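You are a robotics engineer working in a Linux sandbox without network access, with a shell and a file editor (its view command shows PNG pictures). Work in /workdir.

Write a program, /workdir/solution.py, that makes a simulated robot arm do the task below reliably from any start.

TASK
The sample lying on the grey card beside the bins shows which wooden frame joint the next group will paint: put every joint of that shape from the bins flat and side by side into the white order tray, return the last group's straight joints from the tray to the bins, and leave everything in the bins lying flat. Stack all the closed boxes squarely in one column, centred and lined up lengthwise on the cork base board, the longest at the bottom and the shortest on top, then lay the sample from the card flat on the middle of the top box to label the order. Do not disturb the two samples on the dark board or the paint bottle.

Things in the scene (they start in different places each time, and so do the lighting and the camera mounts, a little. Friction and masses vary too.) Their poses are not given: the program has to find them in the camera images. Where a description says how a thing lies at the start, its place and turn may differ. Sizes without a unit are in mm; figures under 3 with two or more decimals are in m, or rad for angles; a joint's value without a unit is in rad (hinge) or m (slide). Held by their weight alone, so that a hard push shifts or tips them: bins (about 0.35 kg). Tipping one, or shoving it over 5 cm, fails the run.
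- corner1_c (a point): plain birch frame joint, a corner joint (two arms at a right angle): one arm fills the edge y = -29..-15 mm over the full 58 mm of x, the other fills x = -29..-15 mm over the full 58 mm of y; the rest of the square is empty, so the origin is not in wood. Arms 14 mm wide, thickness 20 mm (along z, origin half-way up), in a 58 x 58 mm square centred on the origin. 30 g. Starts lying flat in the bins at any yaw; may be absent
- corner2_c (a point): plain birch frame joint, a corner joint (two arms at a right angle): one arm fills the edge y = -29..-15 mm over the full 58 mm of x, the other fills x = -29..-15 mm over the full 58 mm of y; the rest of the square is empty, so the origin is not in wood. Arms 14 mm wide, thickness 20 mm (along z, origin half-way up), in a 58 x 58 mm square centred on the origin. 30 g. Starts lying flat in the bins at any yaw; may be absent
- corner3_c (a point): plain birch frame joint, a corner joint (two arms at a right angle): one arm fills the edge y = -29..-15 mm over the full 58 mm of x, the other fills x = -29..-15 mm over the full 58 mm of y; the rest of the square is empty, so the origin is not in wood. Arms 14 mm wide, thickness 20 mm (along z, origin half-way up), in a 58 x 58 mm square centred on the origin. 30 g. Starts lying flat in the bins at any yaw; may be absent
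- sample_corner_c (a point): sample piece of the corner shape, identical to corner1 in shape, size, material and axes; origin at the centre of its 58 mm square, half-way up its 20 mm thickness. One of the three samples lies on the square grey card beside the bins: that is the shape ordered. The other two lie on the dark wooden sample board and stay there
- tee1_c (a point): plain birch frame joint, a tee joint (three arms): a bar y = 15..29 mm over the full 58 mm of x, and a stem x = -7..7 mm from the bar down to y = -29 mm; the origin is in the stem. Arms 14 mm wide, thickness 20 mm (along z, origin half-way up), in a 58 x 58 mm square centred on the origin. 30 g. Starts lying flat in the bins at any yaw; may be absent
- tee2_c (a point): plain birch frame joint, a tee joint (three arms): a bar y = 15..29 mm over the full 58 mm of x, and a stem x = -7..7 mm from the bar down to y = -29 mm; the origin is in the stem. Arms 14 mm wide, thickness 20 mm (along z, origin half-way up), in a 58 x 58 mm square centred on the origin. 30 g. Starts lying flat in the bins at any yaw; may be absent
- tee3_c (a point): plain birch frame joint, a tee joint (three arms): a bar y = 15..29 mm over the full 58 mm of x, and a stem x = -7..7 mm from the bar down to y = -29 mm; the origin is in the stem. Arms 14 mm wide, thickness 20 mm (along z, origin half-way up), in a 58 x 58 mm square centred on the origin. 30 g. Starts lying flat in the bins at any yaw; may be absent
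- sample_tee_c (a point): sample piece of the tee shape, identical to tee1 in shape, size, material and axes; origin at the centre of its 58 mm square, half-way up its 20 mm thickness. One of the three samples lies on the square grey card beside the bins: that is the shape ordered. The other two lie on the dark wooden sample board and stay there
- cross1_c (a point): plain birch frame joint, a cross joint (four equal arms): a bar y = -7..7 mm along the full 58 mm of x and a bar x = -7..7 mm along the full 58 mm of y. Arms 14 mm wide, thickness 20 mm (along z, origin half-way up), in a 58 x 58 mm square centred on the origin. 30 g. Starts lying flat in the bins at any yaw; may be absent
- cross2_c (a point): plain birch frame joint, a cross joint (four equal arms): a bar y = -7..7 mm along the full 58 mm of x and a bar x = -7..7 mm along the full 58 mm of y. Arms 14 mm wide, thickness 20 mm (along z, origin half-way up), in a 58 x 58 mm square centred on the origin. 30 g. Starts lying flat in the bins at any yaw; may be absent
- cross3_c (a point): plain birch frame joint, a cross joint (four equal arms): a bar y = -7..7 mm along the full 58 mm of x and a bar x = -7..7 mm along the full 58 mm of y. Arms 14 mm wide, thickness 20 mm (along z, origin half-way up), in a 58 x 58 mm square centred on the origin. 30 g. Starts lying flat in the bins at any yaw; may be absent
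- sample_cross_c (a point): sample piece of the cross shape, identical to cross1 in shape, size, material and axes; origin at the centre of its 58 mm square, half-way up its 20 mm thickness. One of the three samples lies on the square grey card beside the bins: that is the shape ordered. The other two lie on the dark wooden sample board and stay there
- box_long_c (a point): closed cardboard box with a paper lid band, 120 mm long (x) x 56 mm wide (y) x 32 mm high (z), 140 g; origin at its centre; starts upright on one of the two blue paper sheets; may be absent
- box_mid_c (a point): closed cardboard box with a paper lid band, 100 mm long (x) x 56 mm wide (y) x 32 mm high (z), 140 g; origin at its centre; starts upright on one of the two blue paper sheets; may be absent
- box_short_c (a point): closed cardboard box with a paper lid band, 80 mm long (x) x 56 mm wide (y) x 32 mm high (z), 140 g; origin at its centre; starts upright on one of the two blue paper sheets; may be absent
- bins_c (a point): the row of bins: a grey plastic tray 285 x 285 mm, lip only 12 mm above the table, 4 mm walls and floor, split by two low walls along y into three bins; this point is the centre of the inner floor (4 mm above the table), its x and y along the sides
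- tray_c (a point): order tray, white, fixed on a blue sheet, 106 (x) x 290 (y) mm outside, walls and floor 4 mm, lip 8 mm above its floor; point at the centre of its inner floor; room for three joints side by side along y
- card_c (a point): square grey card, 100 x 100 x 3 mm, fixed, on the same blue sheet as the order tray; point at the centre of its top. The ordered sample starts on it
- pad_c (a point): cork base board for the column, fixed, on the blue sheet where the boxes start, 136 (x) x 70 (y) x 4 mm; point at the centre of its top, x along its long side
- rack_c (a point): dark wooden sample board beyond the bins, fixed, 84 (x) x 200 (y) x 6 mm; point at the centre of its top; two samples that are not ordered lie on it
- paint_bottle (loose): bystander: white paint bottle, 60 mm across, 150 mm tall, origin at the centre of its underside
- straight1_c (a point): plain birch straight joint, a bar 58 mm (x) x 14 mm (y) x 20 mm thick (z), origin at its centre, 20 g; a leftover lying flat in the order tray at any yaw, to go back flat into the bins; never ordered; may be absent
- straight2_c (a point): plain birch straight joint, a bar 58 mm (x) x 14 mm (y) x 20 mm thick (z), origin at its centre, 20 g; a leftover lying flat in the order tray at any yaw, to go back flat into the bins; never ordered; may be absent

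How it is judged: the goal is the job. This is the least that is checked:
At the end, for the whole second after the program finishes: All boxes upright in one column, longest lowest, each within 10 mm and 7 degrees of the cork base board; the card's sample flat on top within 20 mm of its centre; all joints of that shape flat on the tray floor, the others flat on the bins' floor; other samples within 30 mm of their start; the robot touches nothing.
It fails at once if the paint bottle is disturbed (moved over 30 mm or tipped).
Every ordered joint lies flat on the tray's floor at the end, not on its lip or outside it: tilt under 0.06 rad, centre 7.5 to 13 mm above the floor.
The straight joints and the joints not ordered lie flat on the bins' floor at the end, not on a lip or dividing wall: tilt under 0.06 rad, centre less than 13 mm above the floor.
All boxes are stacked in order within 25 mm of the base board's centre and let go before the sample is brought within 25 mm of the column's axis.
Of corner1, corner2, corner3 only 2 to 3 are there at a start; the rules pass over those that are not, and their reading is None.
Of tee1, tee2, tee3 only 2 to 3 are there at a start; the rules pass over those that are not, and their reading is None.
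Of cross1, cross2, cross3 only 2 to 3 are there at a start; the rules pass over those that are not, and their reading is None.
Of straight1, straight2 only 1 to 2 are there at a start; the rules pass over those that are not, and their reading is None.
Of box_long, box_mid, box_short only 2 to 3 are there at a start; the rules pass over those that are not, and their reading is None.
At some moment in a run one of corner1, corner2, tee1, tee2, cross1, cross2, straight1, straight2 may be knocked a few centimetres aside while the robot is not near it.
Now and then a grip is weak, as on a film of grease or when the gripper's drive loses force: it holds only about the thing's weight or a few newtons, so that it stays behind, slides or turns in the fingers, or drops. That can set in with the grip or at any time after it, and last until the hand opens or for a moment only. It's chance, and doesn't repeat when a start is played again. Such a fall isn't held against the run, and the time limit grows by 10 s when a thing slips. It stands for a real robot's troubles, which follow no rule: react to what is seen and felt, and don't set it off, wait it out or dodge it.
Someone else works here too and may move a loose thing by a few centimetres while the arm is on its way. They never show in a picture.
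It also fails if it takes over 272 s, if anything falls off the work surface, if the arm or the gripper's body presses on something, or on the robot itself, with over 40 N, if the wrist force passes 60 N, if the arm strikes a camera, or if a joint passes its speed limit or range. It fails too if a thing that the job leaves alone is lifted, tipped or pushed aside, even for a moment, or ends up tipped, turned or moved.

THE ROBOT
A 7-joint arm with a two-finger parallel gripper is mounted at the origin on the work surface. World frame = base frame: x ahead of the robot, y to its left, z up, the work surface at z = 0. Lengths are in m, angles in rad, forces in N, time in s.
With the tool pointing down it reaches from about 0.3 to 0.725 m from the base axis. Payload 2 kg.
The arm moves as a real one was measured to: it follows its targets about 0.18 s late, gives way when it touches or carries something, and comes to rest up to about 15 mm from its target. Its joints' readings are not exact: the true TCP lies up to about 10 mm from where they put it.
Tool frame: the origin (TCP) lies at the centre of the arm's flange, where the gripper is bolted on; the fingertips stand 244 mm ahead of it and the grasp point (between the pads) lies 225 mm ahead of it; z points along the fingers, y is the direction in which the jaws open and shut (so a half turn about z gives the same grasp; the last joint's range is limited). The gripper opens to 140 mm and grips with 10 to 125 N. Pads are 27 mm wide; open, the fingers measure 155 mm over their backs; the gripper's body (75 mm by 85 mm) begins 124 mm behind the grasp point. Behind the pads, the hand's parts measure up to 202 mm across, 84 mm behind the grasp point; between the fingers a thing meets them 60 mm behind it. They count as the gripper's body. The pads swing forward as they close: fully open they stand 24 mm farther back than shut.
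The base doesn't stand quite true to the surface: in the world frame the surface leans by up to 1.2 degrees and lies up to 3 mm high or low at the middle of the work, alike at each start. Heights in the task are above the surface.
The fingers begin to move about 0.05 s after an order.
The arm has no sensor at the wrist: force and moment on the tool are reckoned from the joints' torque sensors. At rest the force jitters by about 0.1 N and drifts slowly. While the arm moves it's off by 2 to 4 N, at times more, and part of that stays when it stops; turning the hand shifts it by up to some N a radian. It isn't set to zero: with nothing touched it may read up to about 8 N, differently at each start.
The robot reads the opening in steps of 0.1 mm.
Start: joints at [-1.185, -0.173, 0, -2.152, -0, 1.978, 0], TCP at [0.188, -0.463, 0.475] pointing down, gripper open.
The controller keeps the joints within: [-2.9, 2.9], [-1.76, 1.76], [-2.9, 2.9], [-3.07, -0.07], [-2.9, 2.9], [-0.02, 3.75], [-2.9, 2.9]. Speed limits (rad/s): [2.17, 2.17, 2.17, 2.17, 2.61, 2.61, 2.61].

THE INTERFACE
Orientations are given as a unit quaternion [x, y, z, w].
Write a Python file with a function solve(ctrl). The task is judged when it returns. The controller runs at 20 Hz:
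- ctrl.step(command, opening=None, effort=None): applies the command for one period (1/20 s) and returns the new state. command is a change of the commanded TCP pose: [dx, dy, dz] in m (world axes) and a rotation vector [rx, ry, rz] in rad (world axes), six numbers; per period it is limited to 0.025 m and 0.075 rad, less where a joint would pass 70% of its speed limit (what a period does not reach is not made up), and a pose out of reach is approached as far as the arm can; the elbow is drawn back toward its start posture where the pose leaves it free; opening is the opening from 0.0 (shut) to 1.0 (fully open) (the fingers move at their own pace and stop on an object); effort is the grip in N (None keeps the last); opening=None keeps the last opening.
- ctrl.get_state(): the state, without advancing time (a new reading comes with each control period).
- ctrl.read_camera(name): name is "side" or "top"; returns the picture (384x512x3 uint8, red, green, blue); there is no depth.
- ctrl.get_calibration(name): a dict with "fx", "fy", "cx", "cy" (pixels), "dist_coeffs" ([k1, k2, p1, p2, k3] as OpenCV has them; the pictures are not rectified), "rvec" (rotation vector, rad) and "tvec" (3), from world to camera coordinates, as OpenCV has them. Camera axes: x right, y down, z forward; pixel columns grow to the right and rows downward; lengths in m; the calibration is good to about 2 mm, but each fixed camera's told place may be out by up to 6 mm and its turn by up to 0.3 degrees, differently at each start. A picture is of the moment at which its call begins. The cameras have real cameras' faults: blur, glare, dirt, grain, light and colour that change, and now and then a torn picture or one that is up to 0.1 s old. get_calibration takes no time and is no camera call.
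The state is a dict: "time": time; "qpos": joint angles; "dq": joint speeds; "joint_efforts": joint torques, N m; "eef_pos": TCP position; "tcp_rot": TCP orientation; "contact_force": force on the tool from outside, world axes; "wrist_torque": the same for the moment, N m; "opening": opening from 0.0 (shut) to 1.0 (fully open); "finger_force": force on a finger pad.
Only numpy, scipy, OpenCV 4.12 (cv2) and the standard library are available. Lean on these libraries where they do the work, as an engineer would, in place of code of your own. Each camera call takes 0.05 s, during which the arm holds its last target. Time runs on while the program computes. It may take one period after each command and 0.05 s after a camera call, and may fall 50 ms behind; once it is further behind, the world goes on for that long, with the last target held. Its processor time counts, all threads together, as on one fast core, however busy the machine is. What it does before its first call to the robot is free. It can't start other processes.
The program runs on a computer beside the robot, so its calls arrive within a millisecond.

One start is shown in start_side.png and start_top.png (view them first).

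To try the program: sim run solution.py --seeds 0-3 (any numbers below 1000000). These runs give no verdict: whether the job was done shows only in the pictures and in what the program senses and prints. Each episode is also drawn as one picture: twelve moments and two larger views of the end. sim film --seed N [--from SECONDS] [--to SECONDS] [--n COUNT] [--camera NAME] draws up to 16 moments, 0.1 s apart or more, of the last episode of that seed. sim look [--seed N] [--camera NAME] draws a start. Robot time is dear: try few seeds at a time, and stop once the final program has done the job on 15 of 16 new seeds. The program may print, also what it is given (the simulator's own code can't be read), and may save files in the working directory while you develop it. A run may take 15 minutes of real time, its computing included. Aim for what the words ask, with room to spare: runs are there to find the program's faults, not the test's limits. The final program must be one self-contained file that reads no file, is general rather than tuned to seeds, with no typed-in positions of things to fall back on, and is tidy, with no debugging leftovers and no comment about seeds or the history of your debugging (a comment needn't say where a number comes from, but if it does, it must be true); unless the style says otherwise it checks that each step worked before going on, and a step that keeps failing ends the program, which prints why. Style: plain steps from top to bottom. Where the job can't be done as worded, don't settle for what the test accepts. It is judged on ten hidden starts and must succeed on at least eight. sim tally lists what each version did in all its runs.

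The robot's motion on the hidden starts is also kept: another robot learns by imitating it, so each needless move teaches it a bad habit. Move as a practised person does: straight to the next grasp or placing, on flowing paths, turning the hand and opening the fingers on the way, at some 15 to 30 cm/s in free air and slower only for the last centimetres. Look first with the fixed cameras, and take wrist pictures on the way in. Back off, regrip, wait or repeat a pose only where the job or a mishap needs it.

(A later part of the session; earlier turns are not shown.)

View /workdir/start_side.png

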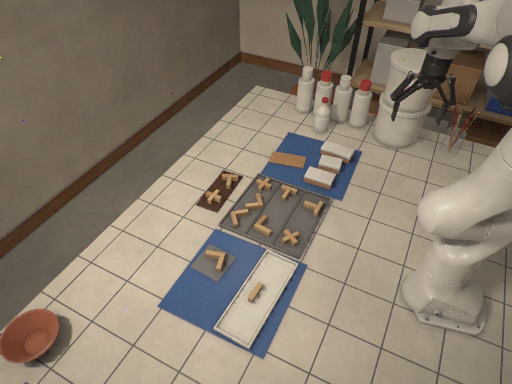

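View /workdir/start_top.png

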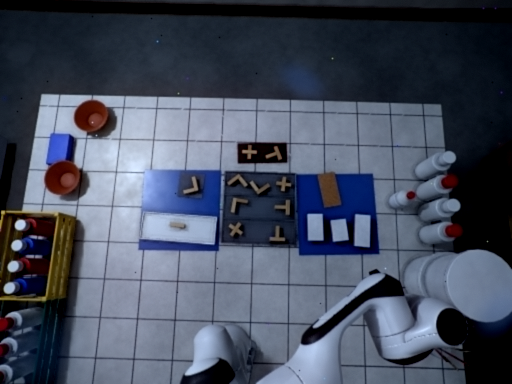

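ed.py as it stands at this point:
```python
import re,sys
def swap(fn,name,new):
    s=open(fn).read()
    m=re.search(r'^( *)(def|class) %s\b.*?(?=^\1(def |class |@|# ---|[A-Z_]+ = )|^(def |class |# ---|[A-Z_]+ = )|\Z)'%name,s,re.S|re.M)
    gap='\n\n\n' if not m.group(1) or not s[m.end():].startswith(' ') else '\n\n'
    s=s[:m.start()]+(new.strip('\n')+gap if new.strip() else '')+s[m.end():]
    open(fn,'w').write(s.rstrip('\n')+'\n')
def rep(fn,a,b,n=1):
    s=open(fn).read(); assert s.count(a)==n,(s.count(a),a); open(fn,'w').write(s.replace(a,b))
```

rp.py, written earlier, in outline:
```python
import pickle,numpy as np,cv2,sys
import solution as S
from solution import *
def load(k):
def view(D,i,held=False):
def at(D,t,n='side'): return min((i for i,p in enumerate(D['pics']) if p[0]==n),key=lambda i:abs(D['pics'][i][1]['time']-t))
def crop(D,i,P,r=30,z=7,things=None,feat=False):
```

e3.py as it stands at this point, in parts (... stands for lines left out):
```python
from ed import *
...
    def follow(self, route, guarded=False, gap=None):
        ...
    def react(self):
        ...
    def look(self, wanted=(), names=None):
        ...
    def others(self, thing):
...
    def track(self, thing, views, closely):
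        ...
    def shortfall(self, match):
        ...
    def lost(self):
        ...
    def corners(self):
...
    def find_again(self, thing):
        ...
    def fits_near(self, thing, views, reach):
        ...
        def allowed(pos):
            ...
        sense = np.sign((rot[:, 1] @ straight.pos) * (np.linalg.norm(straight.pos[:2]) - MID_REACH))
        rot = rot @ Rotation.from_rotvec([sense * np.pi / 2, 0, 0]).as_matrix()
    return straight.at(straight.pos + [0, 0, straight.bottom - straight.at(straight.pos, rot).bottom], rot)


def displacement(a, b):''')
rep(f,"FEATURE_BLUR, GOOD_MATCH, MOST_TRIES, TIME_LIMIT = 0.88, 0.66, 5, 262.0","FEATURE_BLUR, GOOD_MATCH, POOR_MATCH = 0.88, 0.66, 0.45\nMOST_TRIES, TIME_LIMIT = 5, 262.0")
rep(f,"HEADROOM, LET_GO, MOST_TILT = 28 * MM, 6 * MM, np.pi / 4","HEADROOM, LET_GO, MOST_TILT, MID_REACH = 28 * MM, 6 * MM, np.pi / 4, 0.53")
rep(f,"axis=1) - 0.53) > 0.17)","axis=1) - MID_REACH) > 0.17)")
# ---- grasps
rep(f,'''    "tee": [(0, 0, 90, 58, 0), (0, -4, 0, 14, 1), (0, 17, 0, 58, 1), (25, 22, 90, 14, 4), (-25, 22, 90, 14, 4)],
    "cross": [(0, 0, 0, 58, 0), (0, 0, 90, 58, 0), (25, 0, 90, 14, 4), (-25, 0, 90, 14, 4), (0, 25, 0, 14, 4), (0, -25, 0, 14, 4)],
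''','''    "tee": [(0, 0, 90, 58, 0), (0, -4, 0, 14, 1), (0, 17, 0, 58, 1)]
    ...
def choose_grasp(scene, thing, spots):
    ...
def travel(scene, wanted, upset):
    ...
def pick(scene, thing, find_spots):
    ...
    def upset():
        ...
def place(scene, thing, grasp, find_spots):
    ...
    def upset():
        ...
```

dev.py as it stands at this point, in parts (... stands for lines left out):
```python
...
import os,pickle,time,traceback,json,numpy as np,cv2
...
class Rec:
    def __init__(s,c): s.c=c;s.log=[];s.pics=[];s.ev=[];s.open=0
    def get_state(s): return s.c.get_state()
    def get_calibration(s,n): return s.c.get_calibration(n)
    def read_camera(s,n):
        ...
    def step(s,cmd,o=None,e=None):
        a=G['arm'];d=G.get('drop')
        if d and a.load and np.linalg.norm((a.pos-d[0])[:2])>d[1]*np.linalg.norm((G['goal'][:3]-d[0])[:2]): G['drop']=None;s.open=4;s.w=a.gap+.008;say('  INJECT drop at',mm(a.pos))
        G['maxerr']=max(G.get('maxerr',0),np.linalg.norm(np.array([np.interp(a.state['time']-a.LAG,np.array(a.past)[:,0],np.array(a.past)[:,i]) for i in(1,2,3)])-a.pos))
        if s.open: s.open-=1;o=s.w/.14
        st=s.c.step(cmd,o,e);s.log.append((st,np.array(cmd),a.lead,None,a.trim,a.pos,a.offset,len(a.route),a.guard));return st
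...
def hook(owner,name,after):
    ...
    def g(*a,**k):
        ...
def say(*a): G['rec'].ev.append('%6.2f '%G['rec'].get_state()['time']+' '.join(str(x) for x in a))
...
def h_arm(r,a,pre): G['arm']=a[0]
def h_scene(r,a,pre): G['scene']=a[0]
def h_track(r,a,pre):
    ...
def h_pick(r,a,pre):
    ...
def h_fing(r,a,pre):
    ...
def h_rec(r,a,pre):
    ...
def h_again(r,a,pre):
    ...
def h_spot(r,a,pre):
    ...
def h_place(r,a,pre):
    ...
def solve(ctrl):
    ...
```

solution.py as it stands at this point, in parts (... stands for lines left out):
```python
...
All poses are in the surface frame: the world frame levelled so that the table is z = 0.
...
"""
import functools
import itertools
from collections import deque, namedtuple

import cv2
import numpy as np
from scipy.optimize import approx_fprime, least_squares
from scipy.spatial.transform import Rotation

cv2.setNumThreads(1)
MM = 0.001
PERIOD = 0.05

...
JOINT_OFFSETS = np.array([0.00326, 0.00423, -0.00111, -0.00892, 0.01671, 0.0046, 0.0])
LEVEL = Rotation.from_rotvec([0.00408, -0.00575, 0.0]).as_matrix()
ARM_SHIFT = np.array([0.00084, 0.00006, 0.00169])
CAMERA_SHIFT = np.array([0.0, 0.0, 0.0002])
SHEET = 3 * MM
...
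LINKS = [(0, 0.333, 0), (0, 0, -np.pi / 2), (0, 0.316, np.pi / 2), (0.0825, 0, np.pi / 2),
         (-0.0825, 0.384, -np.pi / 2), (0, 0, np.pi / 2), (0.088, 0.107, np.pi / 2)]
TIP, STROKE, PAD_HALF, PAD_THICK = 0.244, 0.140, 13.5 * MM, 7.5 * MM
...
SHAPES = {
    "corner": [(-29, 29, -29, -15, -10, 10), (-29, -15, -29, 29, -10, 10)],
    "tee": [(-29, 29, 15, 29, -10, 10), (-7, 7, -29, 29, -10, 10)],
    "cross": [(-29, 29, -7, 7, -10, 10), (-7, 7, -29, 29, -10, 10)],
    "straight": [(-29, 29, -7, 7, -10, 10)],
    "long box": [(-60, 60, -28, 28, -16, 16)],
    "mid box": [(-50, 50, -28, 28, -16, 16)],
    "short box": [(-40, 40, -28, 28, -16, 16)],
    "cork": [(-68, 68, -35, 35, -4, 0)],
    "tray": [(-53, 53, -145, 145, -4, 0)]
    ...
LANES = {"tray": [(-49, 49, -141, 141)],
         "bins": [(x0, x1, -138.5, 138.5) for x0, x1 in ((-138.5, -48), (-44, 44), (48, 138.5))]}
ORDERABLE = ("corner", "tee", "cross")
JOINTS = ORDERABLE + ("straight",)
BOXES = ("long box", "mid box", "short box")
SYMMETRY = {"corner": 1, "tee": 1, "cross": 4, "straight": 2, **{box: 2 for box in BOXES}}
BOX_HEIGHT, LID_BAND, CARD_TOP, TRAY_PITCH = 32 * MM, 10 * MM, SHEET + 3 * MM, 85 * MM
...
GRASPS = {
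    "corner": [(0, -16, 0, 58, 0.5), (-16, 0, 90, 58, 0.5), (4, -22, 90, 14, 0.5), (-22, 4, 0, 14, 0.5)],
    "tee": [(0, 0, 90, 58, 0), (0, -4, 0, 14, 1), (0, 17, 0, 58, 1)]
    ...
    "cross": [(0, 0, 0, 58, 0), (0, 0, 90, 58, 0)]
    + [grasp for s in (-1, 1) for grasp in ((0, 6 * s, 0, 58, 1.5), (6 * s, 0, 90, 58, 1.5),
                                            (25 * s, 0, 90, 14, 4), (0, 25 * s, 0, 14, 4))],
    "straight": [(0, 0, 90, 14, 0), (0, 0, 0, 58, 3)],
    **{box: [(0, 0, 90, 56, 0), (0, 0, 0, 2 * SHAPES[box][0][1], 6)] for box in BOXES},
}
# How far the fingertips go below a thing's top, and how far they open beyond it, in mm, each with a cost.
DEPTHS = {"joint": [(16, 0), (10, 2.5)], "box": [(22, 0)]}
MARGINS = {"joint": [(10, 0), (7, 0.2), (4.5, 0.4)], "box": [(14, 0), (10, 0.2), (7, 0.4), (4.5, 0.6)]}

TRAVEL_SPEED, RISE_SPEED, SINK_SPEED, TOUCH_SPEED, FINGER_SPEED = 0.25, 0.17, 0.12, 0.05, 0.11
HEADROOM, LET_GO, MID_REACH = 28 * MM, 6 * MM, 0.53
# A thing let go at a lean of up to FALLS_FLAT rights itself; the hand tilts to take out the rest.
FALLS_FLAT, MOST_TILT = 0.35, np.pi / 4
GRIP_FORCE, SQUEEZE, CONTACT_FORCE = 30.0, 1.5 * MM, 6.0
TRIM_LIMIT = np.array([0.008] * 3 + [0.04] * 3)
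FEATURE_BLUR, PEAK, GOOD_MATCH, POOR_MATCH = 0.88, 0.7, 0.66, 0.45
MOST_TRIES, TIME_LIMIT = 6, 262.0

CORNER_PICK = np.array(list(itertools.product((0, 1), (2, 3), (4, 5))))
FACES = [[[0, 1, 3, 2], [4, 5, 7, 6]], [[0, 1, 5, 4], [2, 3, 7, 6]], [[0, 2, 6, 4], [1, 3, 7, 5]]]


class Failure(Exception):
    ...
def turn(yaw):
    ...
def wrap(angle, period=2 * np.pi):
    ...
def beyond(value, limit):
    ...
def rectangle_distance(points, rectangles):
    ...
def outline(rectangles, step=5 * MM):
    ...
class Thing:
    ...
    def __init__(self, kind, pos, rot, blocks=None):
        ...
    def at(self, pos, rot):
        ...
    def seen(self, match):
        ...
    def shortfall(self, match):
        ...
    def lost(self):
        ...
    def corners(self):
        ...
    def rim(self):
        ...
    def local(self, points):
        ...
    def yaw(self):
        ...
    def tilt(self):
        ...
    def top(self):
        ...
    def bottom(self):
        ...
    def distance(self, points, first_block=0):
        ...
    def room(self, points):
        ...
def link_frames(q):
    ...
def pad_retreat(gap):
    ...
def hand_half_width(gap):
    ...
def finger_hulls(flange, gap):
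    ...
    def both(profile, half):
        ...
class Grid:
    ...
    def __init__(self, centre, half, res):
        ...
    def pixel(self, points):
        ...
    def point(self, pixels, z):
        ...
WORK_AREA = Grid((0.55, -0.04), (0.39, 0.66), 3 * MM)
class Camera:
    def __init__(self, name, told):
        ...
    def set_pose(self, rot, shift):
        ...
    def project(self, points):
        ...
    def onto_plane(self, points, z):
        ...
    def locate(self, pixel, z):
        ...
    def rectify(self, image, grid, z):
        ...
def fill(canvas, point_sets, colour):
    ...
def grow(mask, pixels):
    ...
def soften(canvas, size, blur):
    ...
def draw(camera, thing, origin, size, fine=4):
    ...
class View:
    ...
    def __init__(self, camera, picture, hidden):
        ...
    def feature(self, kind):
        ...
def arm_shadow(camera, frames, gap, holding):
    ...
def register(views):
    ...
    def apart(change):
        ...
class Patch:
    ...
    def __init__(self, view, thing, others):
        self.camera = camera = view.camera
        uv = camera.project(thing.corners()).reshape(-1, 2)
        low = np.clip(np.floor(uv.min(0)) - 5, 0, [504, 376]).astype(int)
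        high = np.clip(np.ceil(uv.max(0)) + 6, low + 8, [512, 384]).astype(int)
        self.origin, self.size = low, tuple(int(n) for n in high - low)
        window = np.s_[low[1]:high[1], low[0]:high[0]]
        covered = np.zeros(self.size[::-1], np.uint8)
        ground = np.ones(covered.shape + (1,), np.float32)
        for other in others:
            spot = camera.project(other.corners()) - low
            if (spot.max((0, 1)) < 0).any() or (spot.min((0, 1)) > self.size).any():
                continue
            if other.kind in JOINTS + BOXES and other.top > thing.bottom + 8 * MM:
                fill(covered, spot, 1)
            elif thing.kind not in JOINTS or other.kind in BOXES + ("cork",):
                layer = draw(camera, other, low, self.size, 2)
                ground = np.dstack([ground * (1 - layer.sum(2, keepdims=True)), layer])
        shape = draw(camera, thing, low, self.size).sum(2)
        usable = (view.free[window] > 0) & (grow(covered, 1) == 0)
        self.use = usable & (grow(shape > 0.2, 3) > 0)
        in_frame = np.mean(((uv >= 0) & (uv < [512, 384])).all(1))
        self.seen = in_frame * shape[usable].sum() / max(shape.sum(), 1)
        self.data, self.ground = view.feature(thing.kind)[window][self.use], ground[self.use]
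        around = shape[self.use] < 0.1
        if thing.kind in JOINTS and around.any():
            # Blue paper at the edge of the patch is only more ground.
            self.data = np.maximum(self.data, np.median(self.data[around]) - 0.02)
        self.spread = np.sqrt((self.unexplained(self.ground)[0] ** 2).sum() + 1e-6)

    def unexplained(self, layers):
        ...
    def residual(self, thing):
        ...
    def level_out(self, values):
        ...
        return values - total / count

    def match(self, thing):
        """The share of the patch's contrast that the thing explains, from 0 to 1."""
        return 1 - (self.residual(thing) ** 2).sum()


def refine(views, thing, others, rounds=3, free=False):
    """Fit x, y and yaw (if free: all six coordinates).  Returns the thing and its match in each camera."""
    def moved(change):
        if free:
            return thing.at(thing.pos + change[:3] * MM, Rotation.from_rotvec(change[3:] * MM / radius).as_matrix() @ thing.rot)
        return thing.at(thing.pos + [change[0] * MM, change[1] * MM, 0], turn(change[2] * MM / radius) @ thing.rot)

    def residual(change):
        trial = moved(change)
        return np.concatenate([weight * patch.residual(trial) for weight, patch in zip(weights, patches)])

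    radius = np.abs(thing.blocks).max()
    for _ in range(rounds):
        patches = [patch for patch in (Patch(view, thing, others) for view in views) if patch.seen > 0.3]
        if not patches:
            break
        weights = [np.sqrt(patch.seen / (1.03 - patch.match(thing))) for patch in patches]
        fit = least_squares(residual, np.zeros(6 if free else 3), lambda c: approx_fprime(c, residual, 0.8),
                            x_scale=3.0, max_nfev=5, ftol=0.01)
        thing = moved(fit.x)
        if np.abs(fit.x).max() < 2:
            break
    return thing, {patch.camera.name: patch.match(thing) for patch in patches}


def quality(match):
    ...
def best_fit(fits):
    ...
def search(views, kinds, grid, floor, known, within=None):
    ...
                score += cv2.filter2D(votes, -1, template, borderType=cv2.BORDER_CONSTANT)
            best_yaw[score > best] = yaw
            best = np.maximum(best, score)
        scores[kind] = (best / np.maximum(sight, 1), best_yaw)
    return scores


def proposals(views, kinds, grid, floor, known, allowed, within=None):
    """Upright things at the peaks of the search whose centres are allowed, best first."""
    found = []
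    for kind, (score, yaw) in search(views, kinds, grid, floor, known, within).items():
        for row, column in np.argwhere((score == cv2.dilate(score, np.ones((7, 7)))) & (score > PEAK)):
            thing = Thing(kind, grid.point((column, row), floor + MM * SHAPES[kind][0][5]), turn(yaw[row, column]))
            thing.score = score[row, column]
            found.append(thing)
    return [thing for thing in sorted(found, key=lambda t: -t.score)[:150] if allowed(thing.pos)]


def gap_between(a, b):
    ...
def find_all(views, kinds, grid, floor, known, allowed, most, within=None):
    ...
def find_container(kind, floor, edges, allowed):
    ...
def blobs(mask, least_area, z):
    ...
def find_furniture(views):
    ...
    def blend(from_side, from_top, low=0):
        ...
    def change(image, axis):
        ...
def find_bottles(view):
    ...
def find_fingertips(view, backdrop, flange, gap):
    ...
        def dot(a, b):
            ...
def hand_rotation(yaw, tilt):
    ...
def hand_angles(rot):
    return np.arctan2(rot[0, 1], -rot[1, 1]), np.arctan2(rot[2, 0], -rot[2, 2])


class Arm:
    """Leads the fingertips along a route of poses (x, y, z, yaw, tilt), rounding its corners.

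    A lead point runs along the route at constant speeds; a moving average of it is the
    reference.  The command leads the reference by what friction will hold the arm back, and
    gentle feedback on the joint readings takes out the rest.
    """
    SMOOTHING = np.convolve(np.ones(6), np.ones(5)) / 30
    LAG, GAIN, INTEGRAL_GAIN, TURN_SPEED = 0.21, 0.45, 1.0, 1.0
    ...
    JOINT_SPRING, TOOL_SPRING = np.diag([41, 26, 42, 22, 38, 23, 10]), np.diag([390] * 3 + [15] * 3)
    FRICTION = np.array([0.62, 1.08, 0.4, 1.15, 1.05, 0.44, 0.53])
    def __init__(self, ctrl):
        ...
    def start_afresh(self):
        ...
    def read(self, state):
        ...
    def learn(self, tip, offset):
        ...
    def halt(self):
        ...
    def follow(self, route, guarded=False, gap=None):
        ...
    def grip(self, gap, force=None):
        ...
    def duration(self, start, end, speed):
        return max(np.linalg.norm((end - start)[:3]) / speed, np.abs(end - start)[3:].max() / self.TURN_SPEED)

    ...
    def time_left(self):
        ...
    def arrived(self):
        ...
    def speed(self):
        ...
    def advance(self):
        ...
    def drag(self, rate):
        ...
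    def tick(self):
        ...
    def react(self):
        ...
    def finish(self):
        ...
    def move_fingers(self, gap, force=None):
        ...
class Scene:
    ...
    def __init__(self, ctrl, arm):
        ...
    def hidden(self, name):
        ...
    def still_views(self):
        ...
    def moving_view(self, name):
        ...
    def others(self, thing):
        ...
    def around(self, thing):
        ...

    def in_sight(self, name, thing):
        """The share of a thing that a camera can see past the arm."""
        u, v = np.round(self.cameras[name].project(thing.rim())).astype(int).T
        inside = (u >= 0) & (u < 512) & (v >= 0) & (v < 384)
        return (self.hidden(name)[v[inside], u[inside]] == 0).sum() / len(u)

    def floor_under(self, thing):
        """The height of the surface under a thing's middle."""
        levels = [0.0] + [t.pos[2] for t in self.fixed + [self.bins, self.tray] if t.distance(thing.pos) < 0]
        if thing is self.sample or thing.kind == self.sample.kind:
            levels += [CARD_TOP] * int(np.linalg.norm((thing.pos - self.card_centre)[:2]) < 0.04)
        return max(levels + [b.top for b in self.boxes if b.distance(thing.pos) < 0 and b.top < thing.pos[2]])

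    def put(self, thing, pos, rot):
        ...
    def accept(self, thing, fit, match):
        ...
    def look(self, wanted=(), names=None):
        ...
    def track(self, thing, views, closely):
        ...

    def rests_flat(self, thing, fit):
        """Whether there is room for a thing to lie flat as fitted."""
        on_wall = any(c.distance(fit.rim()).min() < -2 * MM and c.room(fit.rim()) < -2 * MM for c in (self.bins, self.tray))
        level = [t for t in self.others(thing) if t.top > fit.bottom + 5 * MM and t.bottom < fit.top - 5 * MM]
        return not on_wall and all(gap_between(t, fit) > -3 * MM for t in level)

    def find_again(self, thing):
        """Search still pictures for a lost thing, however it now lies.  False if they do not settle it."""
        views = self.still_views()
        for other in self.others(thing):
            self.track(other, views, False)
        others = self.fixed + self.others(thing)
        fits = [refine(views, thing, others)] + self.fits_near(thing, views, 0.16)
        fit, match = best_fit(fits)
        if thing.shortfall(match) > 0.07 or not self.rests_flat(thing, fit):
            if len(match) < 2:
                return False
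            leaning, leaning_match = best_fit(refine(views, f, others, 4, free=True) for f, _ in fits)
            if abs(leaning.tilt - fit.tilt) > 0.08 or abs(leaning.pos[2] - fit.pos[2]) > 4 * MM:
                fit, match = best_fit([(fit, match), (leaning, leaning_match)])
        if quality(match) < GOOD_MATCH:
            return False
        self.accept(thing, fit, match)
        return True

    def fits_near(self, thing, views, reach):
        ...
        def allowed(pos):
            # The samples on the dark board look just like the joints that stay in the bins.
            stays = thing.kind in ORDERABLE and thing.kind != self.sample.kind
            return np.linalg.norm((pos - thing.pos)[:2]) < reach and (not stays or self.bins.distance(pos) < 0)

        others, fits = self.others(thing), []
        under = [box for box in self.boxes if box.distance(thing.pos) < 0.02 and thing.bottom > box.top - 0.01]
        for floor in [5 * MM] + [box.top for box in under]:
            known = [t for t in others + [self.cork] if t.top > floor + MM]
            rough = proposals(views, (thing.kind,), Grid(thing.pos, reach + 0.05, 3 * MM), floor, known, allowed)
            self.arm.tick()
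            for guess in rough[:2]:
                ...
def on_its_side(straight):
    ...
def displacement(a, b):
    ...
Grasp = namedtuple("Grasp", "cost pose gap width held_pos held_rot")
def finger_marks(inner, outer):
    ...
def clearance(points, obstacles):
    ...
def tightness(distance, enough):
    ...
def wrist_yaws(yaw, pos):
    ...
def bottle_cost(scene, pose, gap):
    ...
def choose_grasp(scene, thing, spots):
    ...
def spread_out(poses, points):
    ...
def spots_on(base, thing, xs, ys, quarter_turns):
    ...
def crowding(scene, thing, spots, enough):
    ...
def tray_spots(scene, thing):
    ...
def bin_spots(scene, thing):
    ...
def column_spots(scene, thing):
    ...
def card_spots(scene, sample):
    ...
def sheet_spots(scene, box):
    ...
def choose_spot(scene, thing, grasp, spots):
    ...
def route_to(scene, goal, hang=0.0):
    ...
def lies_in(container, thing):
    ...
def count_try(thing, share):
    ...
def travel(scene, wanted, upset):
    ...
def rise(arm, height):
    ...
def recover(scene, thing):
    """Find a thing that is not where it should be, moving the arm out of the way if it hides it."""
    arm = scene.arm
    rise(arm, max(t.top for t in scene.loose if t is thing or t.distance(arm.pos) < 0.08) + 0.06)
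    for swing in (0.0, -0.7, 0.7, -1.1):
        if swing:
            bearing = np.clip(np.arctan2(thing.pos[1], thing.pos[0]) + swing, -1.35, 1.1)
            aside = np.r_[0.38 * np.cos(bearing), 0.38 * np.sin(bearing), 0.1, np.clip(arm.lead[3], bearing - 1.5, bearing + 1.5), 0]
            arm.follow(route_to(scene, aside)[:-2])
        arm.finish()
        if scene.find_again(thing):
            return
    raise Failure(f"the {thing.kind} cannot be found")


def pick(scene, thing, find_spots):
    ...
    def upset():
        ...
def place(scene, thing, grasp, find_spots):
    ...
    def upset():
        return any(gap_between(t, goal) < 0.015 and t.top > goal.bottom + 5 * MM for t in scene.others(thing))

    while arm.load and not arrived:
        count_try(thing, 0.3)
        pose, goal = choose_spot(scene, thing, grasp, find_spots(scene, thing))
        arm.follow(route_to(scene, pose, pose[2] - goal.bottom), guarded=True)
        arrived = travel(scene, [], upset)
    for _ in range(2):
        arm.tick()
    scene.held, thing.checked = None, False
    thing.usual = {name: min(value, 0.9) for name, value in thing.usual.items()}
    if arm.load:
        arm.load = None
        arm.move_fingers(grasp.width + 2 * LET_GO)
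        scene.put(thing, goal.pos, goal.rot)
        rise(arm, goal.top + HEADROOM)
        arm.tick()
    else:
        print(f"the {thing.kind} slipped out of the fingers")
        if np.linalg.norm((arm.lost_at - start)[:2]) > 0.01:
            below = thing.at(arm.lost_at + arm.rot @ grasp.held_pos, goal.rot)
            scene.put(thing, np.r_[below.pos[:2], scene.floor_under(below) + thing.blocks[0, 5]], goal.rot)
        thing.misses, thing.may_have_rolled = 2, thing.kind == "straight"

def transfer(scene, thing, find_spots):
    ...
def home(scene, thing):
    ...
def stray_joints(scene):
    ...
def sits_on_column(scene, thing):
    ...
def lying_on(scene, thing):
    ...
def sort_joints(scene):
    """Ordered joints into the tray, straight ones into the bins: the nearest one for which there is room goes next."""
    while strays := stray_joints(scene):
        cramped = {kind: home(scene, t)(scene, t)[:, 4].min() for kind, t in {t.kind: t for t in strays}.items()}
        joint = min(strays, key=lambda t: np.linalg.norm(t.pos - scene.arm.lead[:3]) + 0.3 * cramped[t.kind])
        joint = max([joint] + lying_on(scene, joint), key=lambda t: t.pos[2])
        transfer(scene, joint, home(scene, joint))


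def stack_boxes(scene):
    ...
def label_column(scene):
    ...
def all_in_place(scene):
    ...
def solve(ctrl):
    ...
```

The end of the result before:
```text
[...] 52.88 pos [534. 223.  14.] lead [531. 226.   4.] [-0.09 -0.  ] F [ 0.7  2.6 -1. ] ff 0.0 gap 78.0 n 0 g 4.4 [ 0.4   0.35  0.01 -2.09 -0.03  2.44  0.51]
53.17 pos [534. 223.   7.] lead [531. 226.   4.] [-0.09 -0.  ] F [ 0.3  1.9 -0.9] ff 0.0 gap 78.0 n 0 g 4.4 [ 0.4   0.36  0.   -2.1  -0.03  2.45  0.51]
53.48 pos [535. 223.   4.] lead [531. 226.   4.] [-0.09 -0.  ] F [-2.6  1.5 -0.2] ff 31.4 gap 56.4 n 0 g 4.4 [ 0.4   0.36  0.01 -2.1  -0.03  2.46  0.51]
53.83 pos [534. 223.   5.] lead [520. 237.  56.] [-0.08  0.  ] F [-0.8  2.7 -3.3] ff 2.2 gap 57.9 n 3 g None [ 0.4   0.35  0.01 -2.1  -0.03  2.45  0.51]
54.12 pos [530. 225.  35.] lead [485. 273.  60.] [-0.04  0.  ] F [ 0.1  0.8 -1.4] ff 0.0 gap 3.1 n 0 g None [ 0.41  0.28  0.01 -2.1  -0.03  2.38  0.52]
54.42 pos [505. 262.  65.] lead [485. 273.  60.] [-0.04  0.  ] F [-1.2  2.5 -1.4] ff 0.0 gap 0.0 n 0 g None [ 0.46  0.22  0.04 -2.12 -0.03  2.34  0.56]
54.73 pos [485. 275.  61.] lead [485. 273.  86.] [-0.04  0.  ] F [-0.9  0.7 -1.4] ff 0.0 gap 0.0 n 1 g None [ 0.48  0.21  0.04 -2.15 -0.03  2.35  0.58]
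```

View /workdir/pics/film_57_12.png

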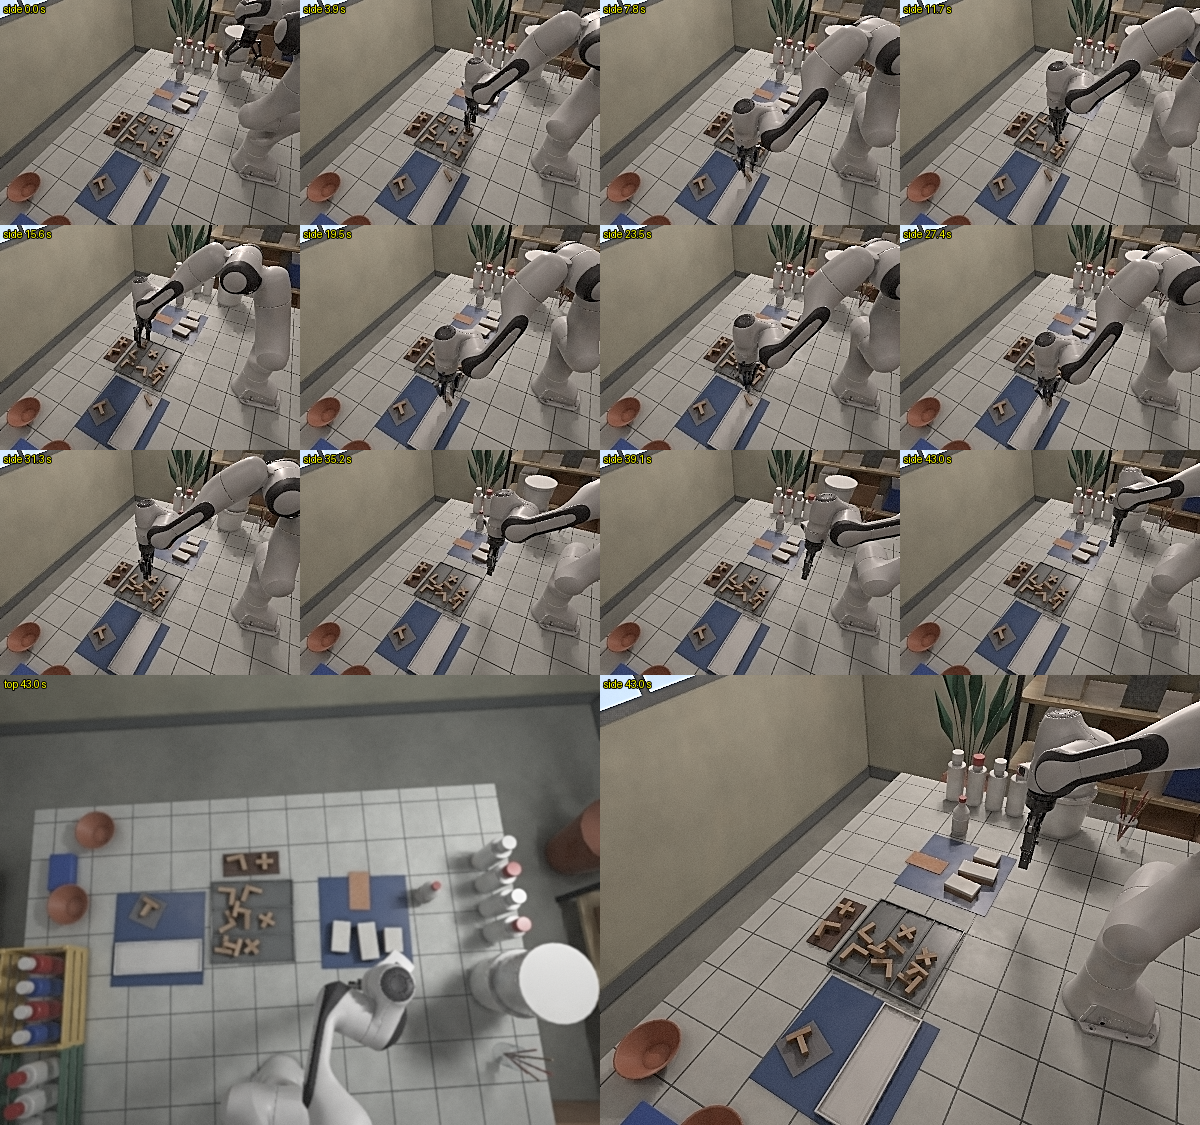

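```bash
cd /workdir && export OPENBLAS_NUM_THREADS=1 && cat > e7.py <<'EOF'
from ed import *
f='solution.py'
rep(f,"import approx_fprime, least_squares","import approx_fprime, least_squares, linprog")
rep(f,"TRIM_LIMIT = np.array([0.008] * 3 + [0.04] * 3)","TRIM_LIMIT = np.array([0.03] * 3 + [0.15] * 3)")
rep(f,"LAG, GAIN, INTEGRAL_GAIN, TURN_SPEED = 0.21, 0.45, 1.0, 1.0","LAG, GAIN, INTEGRAL_GAIN, TURN_SPEEDS = 0.21, 0.45, 1.0, (1.0, 0.5)")
rep(f,"np.abs(end - start)[3:].max() / self.TURN_SPEED)","*np.abs(end - start)[3:] / self.TURN_SPEEDS)")
rep(f,'"joint": [(16, 0), (10, 2.5)]','"joint": [(16, 0), (10, 2.5), (6, 9)]')
rep(f,"""            if other.kind in JOINTS + BOXES and other.top > thing.bottom + 8 * MM:
                fill(covered, spot, 1)
            elif thing.kind not in JOINTS or other.kind in BOXES + ("cork",):
""","""            if other.kind in JOINTS + BOXES and other.pos[2] > thing.pos[2] - 5 * MM:
                fill(covered, spot, 1)
            elif thing.kind not in JOINTS or other.kind != "flat":
""")
swap(f,'refine','''
def refine(views, thing, others, rounds=3):
    """Fit x, y and yaw.  Returns the thing and its match in each camera."""
    def moved(change):
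        return thing.at(thing.pos + [change[0] * MM, change[1] * MM, 0], turn(change[2] * MM / radius) @ thing.rot)

    def residual(change):
        trial = moved(change)
        return np.concatenate([weight * patch.residual(trial) for weight, patch in zip(weights, patches)])

    radius = np.abs(thing.blocks).max()
    for _ in range(rounds):
        patches = [patch for patch in (Patch(view, thing, others) for view in views) if patch.seen > 0.3]
        if not patches:
            break
        weights = [np.sqrt(patch.seen / (1.03 - patch.match(thing))) for patch in patches]
        fit = least_squares(residual, np.zeros(3), lambda c: approx_fprime(c, residual, 0.8),
                            x_scale=3.0, max_nfev=5, ftol=0.01)
        thing = moved(fit.x)
        if np.abs(fit.x).max() < 2:
            break
    return thing, {patch.camera.name: patch.match(thing) for patch in patches}
''')
rep(f,"def proposals(views, kinds, grid, floor, known, allowed, within=None):","def proposals(views, kinds, grid, floor, known, allowed, within=None, least=0.7):")
rep(f,"(score > PEAK)","(score > least)")
rep(f,"FEATURE_BLUR, PEAK, GOOD_MATCH, POOR_MATCH = 0.88, 0.7, 0.66, 0.45","FEATURE_BLUR, GOOD_MATCH, POOR_MATCH = 0.88, 0.66, 0.45")
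swap(f,'floor_under','''
    def heights(self, points, things):
        """The height of the table, its fittings and the given things at each plan point."""
        levels = [(t.distance(points) < 0) * t.pos[2] for t in (self.bins, self.tray)]
        levels += [(t.distance(points) < 0) * t.top for t in self.fixed + things]
        return np.max(levels + [(np.linalg.norm((points - self.card_centre)[..., :2], axis=-1) < 0.05) * CARD_TOP], 0)

    def floor_under(self, thing):
        """The height of the surface under a thing's middle."""
        return self.heights(thing.pos, [box for box in self.boxes if box.top < thing.pos[2]])

    def settled(self, thing, fit):
        """The pose in which a thing, at the place and yaw fitted, would rest face down on what lies under it."""
        offsets = outline(tuple(map(tuple, fit.blocks[:, :4])), 3 * MM) @ turn(fit.yaw).T
        points = fit.pos + offsets
        walls = [(c.distance(points, first_block=1) < 0) * c.top for c in (self.bins, self.tray)]
        heights = np.max(walls + [self.heights(points, [t for t in self.others(thing) if t.bottom < fit.pos[2]])], 0)
        terms = np.c_[np.ones(len(points)), offsets[:, :2]]
        height, *slope = linprog(terms.mean(0), -terms, -heights, bounds=[(0, 1), (-0.7, 0.7), (-0.7, 0.7)]).x
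        lean = Rotation.align_vectors([-slope[0], -slope[1], 1], [0, 0, 1])[0].as_matrix()
        return fit.at([*fit.pos[:2], height + fit.blocks[0, 5] / lean[2, 2]], lean @ turn(fit.yaw))
''')
swap(f,'find_again','''
    def find_again(self, thing, clear_view):
        """Search still pictures for a lost thing, flat or leaning.  False if they do not settle it."""
        views, others = self.still_views(), self.fixed + self.others(thing)
        fits = [refine(views, thing, others)] + self.fits_near(thing, views, 0.16)
        fit, match = best_fit(fits)
        if thing.shortfall(match) > 0.07 or not self.rests_flat(thing, fit):
            if len(match) < 2 and not clear_view:
                return False
            fits = [f for f in fits if self.rests_flat(thing, f[0])]
            for guess in [fit] + self.guesses(thing, views, 0.16, 16 * MM, 0.35)[:6]:
                guess = refine(views, guess, others, 1)[0]
                for _ in range(2):
                    guess, match = refine(views, self.settled(thing, guess), others, 2)
                    fits.append((guess, match))
            fit, match = best_fit(fits)
        if quality(match) < (GOOD_MATCH + POOR_MATCH) / 2:
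            return False
        self.accept(thing, fit, match)
        for other in self.others(thing):
            self.track(other, views, False)
        return True
''')
swap(f,'fits_near','''
    def guesses(self, thing, views, reach, floor, least=0.7):
        """Rough upright poses of a thing at one height, within reach of where it was."""
        def allowed(pos):
            # The samples on the dark board look just like the joints that stay in the bins.
            stays = thing.kind in ORDERABLE and thing.kind != self.sample.kind
            return np.linalg.norm((pos - thing.pos)[:2]) < reach and (not stays or self.bins.distance(pos) < 0)

        known = [t for t in self.others(thing) + [self.cork] if floor < BOX_HEIGHT or t.top > floor + MM]
        return proposals(views, (thing.kind,), Grid(thing.pos, reach + 0.05, 3 * MM), floor, known, allowed, least=least)

    def fits_near(self, thing, views, reach):
        """The best upright fits of a thing within reach of where it was, on the table or on a box."""
        above, fits = [thing] + lying_on(self, thing), []
        for floor in [5 * MM] + [box.top for box in self.boxes if box not in above and box.distance(thing.pos) < 0.03]:
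            rough = self.guesses(thing, views, reach, floor)
            self.arm.tick()
            for guess in rough[:2]:
                guess.pos = views[0].camera.onto_plane(guess.pos, self.floor_under(guess) + thing.blocks[0, 5])
                fits.append(refine(views, guess, self.fixed + self.others(thing)))
                self.arm.tick()
        return fits
''')
rep(f,"if scene.find_again(thing):","if scene.find_again(thing, clear_view=swing != 0):")
rep(f,"""        thing.misses, thing.may_have_rolled = 2, thing.kind == "straight"
""","""        thing.may_have_rolled = thing.kind == "straight"
        recover(scene, thing)
""")
rep(f,"""        joint = min(strays, key=lambda t: np.linalg.norm(t.pos - scene.arm.lead[:3]) + 0.3 * cramped[t.kind])
""","""        joint = min(strays, key=lambda t: np.linalg.norm(t.pos - scene.arm.lead[:3]) + 0.3 * cramped[t.kind] - 0.5 * (t.tries > 0))
""")
rep('dev.py',"G['maxerr']=max(G.get('maxerr',0),np.linalg.norm(np.array([np.interp(a.state['time']-a.LAG,np.array(a.past)[:,0],np.array(a.past)[:,i]) for i in(1,2,3)])-a.pos))","G['maxerr']=max(G.get('maxerr',(0,0)),(np.linalg.norm(np.array([np.interp(a.state['time']-a.LAG,np.array(a.past)[:,0],np.array(a.past)[:,i]) for i in(1,2,3)])-a.pos),a.state['time']/1e3))")
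EOF
python3 e7.py && cat > b6.py <<'EOF'
"""Replay find_again on a record at the still pictures that begin near time t."""
from rp import *
import time
def scene(D,i):
    sc=Scene.__new__(Scene);sc.held=None;sc.cameras=D['cam'];th=D['pics'][i][3]
    sc.loose=[Thing(*a[:3]) for a in th];sc.boxes=[t for t in sc.loose if t.kind in BOXES];sc.sample=sc.loose[-1];sc.joints=[t for t in sc.loose[:-1] if t.kind in JOINTS]
    sc.fixed=[t for t in D['T'] if t.kind in('flat','cork')];sc.cork=sc.fixed[-1];sc.bins,sc.tray=D['T'][-2:]
    sc.card_centre=[p[3] for p in D['pics'] if p[3]][0][-1][1];sc.backdrop=np.ones((384,512,4),np.float32)
    class A: tick=lambda s:None
    sc.arm=A();vs=[view(D,i+j) for j in range(6)]
    views=[View(vs[j].camera,np.median([v.rgb for v in vs[j::2]],0),1-vs[j].free) for j in(0,1)];sc.still_views=lambda:views
    return sc
def stills(D): 
    P=D['pics'];return [i for i in range(6,len(P)-5) if [p[0] for p in P[i:i+6]]==['side','top']*3 and P[i+5][1]['time']-P[i][1]['time']<.26]
if __name__=='__main__':
    D=load(sys.argv[1]);ims=[];print([round(D['pics'][i][1]['time'],1) for i in stills(D)])
    for a in sys.argv[2:]:
        t,x,y=map(float,a.split(','));i=min(stills(D),key=lambda i:abs(D['pics'][i][1]['time']-t));sc=scene(D,i)
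        th=min(sc.loose,key=lambda b:np.linalg.norm(b.pos[:2]*1e3-[x,y]));t0=time.process_time();r=sc.find_again(th,True)
        print(t,th.kind,r,th.pos*1e3,'tilt %.2f'%th.tilt,th.usual,'%.2f s'%(time.process_time()-t0))
        ims+=[crop(D,i+j,th.pos,r=30,z=6,things=T) for j in(0,1) for T in([],sc.loose)]
    sheet(ims)
EOF
python3 b6.py s12 13.2,413,134 31,507,175 33.6,507,175
```

View /workdir/o.png

```text
[10.5, 13.0, 24.7, 30.5, 33.6, 36.7, 40.2]
13.2 tee True [418.31 146.77  29.43] tilt 0.46 {'side': np.float64(0.8797056527328777), 'top': np.float64(0.839902012465494)} 0.55 s
31.0 tee True [537.18 107.01  30.6 ] tilt 0.38 {'side': 0.75, 'top': 0.9} 0.51 s
33.6 tee True [539.64 106.63  33.4 ] tilt 0.43 {'side': 0.75, 'top': 0.75} 0.55 s
```

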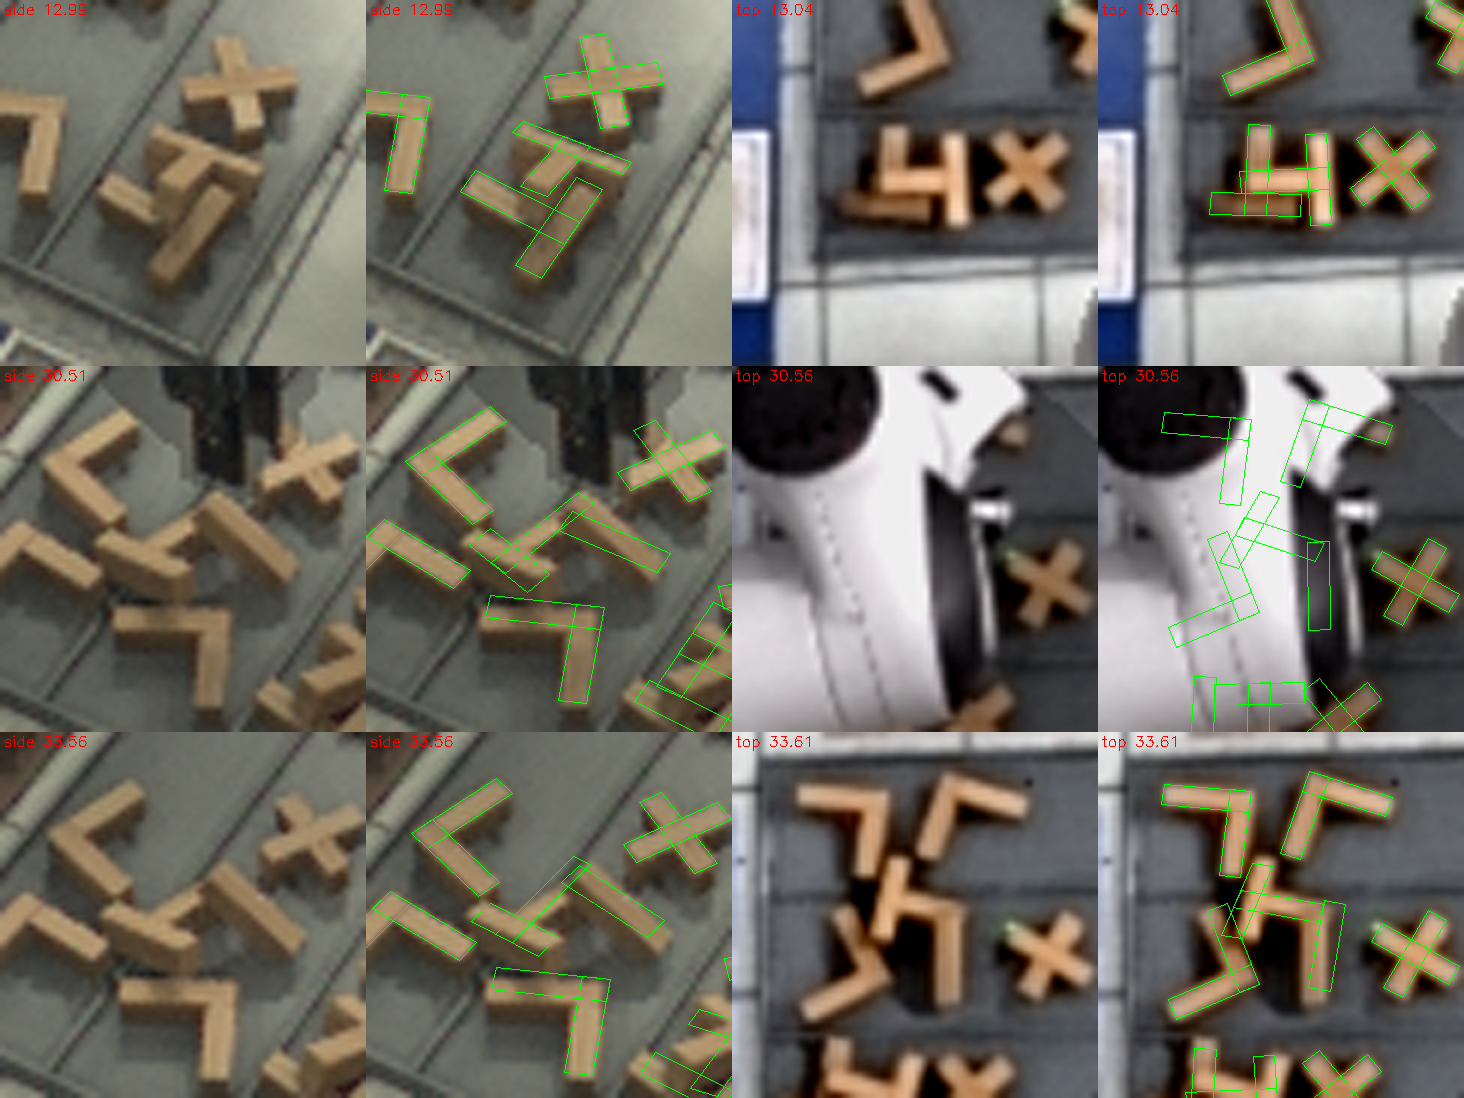

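```bash
cd /workdir && export OPENBLAS_NUM_THREADS=1 && cp solution.py sol_settle.py && cat > e8.py <<'EOF'
from ed import *
f='solution.py'
rep(f,"import approx_fprime, least_squares, linprog","import approx_fprime, least_squares")
rep(f,'''def refine(views, thing, others, rounds=3):
    """Fit x, y and yaw.  Returns the thing and its match in each camera."""
    def moved(change):
''','''def refine(views, thing, others, rounds=3, free=False):
    """Fit x, y and yaw (if free: all six coordinates).  Returns the thing and its match in each camera."""
    def moved(change):
        if free:
            spin = Rotation.from_rotvec(change[3:] * MM / radius)
            return thing.at(thing.pos + change[:3] * MM, spin.as_matrix() @ thing.rot)
''')
rep(f,"least_squares(residual, np.zeros(3),","least_squares(residual, np.zeros(6 if free else 3),")
swap(f,'settled','')
swap(f,'heights','')
swap(f,'floor_under','''
    def floor_under(self, thing):
        """The height of the surface under a thing's middle."""
        levels = [0.0] + [t.pos[2] for t in self.fixed + [self.bins, self.tray] if t.distance(thing.pos) < 0]
        levels += [CARD_TOP] * int(np.linalg.norm((thing.pos - self.card_centre)[:2]) < 0.05)
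        return max(levels + [b.top for b in self.boxes if b.distance(thing.pos) < 0 and b.top < thing.pos[2]])
''')
swap(f,'find_again','''
    def find_again(self, thing, clear_view):
        """Search still pictures for a lost thing, flat or leaning.  False if they do not settle it."""
        views, others = self.still_views(), self.fixed + self.others(thing)
        fits = [refine(views, thing, others)] + self.fits_near(thing, views, 0.16)
        fit, match = best_fit(fits)
        if thing.shortfall(match) > 0.07 or not self.rests_flat(thing, fit):
            if len(match) < 2 and not clear_view:
                return False
            fits = [f for f in fits if self.rests_flat(thing, f[0])]
            for guess in [fit] + self.guesses(thing, views, 0.16, 14 * MM, 0.35)[:5]:
                loose, match = refine(views, refine(views, guess, others, 1)[0], others, 5, free=True)
                if loose.bottom > self.floor_under(loose) - 6 * MM and not self.rests_flat(thing, loose):
                    fits.append((loose, match))
            fit, match = best_fit(fits + [(thing, {})])
        if quality(match) < (GOOD_MATCH + POOR_MATCH) / 2:
            return False
        self.accept(thing, fit, match)
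        for other in self.others(thing):
            self.track(other, views, False)
        return True
''')
EOF
python3 e8.py; python3 b6.py s12 13.2,413,134 31,507,175 33.6,507,175; sed -n '/def rests_flat/,/^$/p' solution.py
```

View /workdir/o.png

```text
[10.5, 13.0, 24.7, 30.5, 33.6, 36.7, 40.2]
13.2 tee True [418.95 144.86  26.78] tilt 0.55 {'side': np.float64(0.9270003663810618), 'top': np.float64(0.8671230889537768)} 0.50 s
31.0 tee True [544.66  97.66  15.25] tilt 0.09 {'side': np.float64(0.8080403328864436), 'top': 0.9} 0.43 s
33.6 tee True [543.94 106.18  19.18] tilt 0.25 {'side': 0.75, 'top': 0.75} 0.53 s
    def rests_flat(self, thing, fit):
        """Whether there is room for a thing to lie flat as fitted."""
        on_wall = any(c.distance(fit.rim()).min() < -2 * MM and c.room(fit.rim()) < -2 * MM for c in (self.bins, self.tray))
        level = [t for t in self.others(thing) if t.top > fit.bottom + 5 * MM and t.bottom < fit.top - 5 * MM]
        return not on_wall and all(gap_between(t, fit) > -3 * MM for t in level)
```

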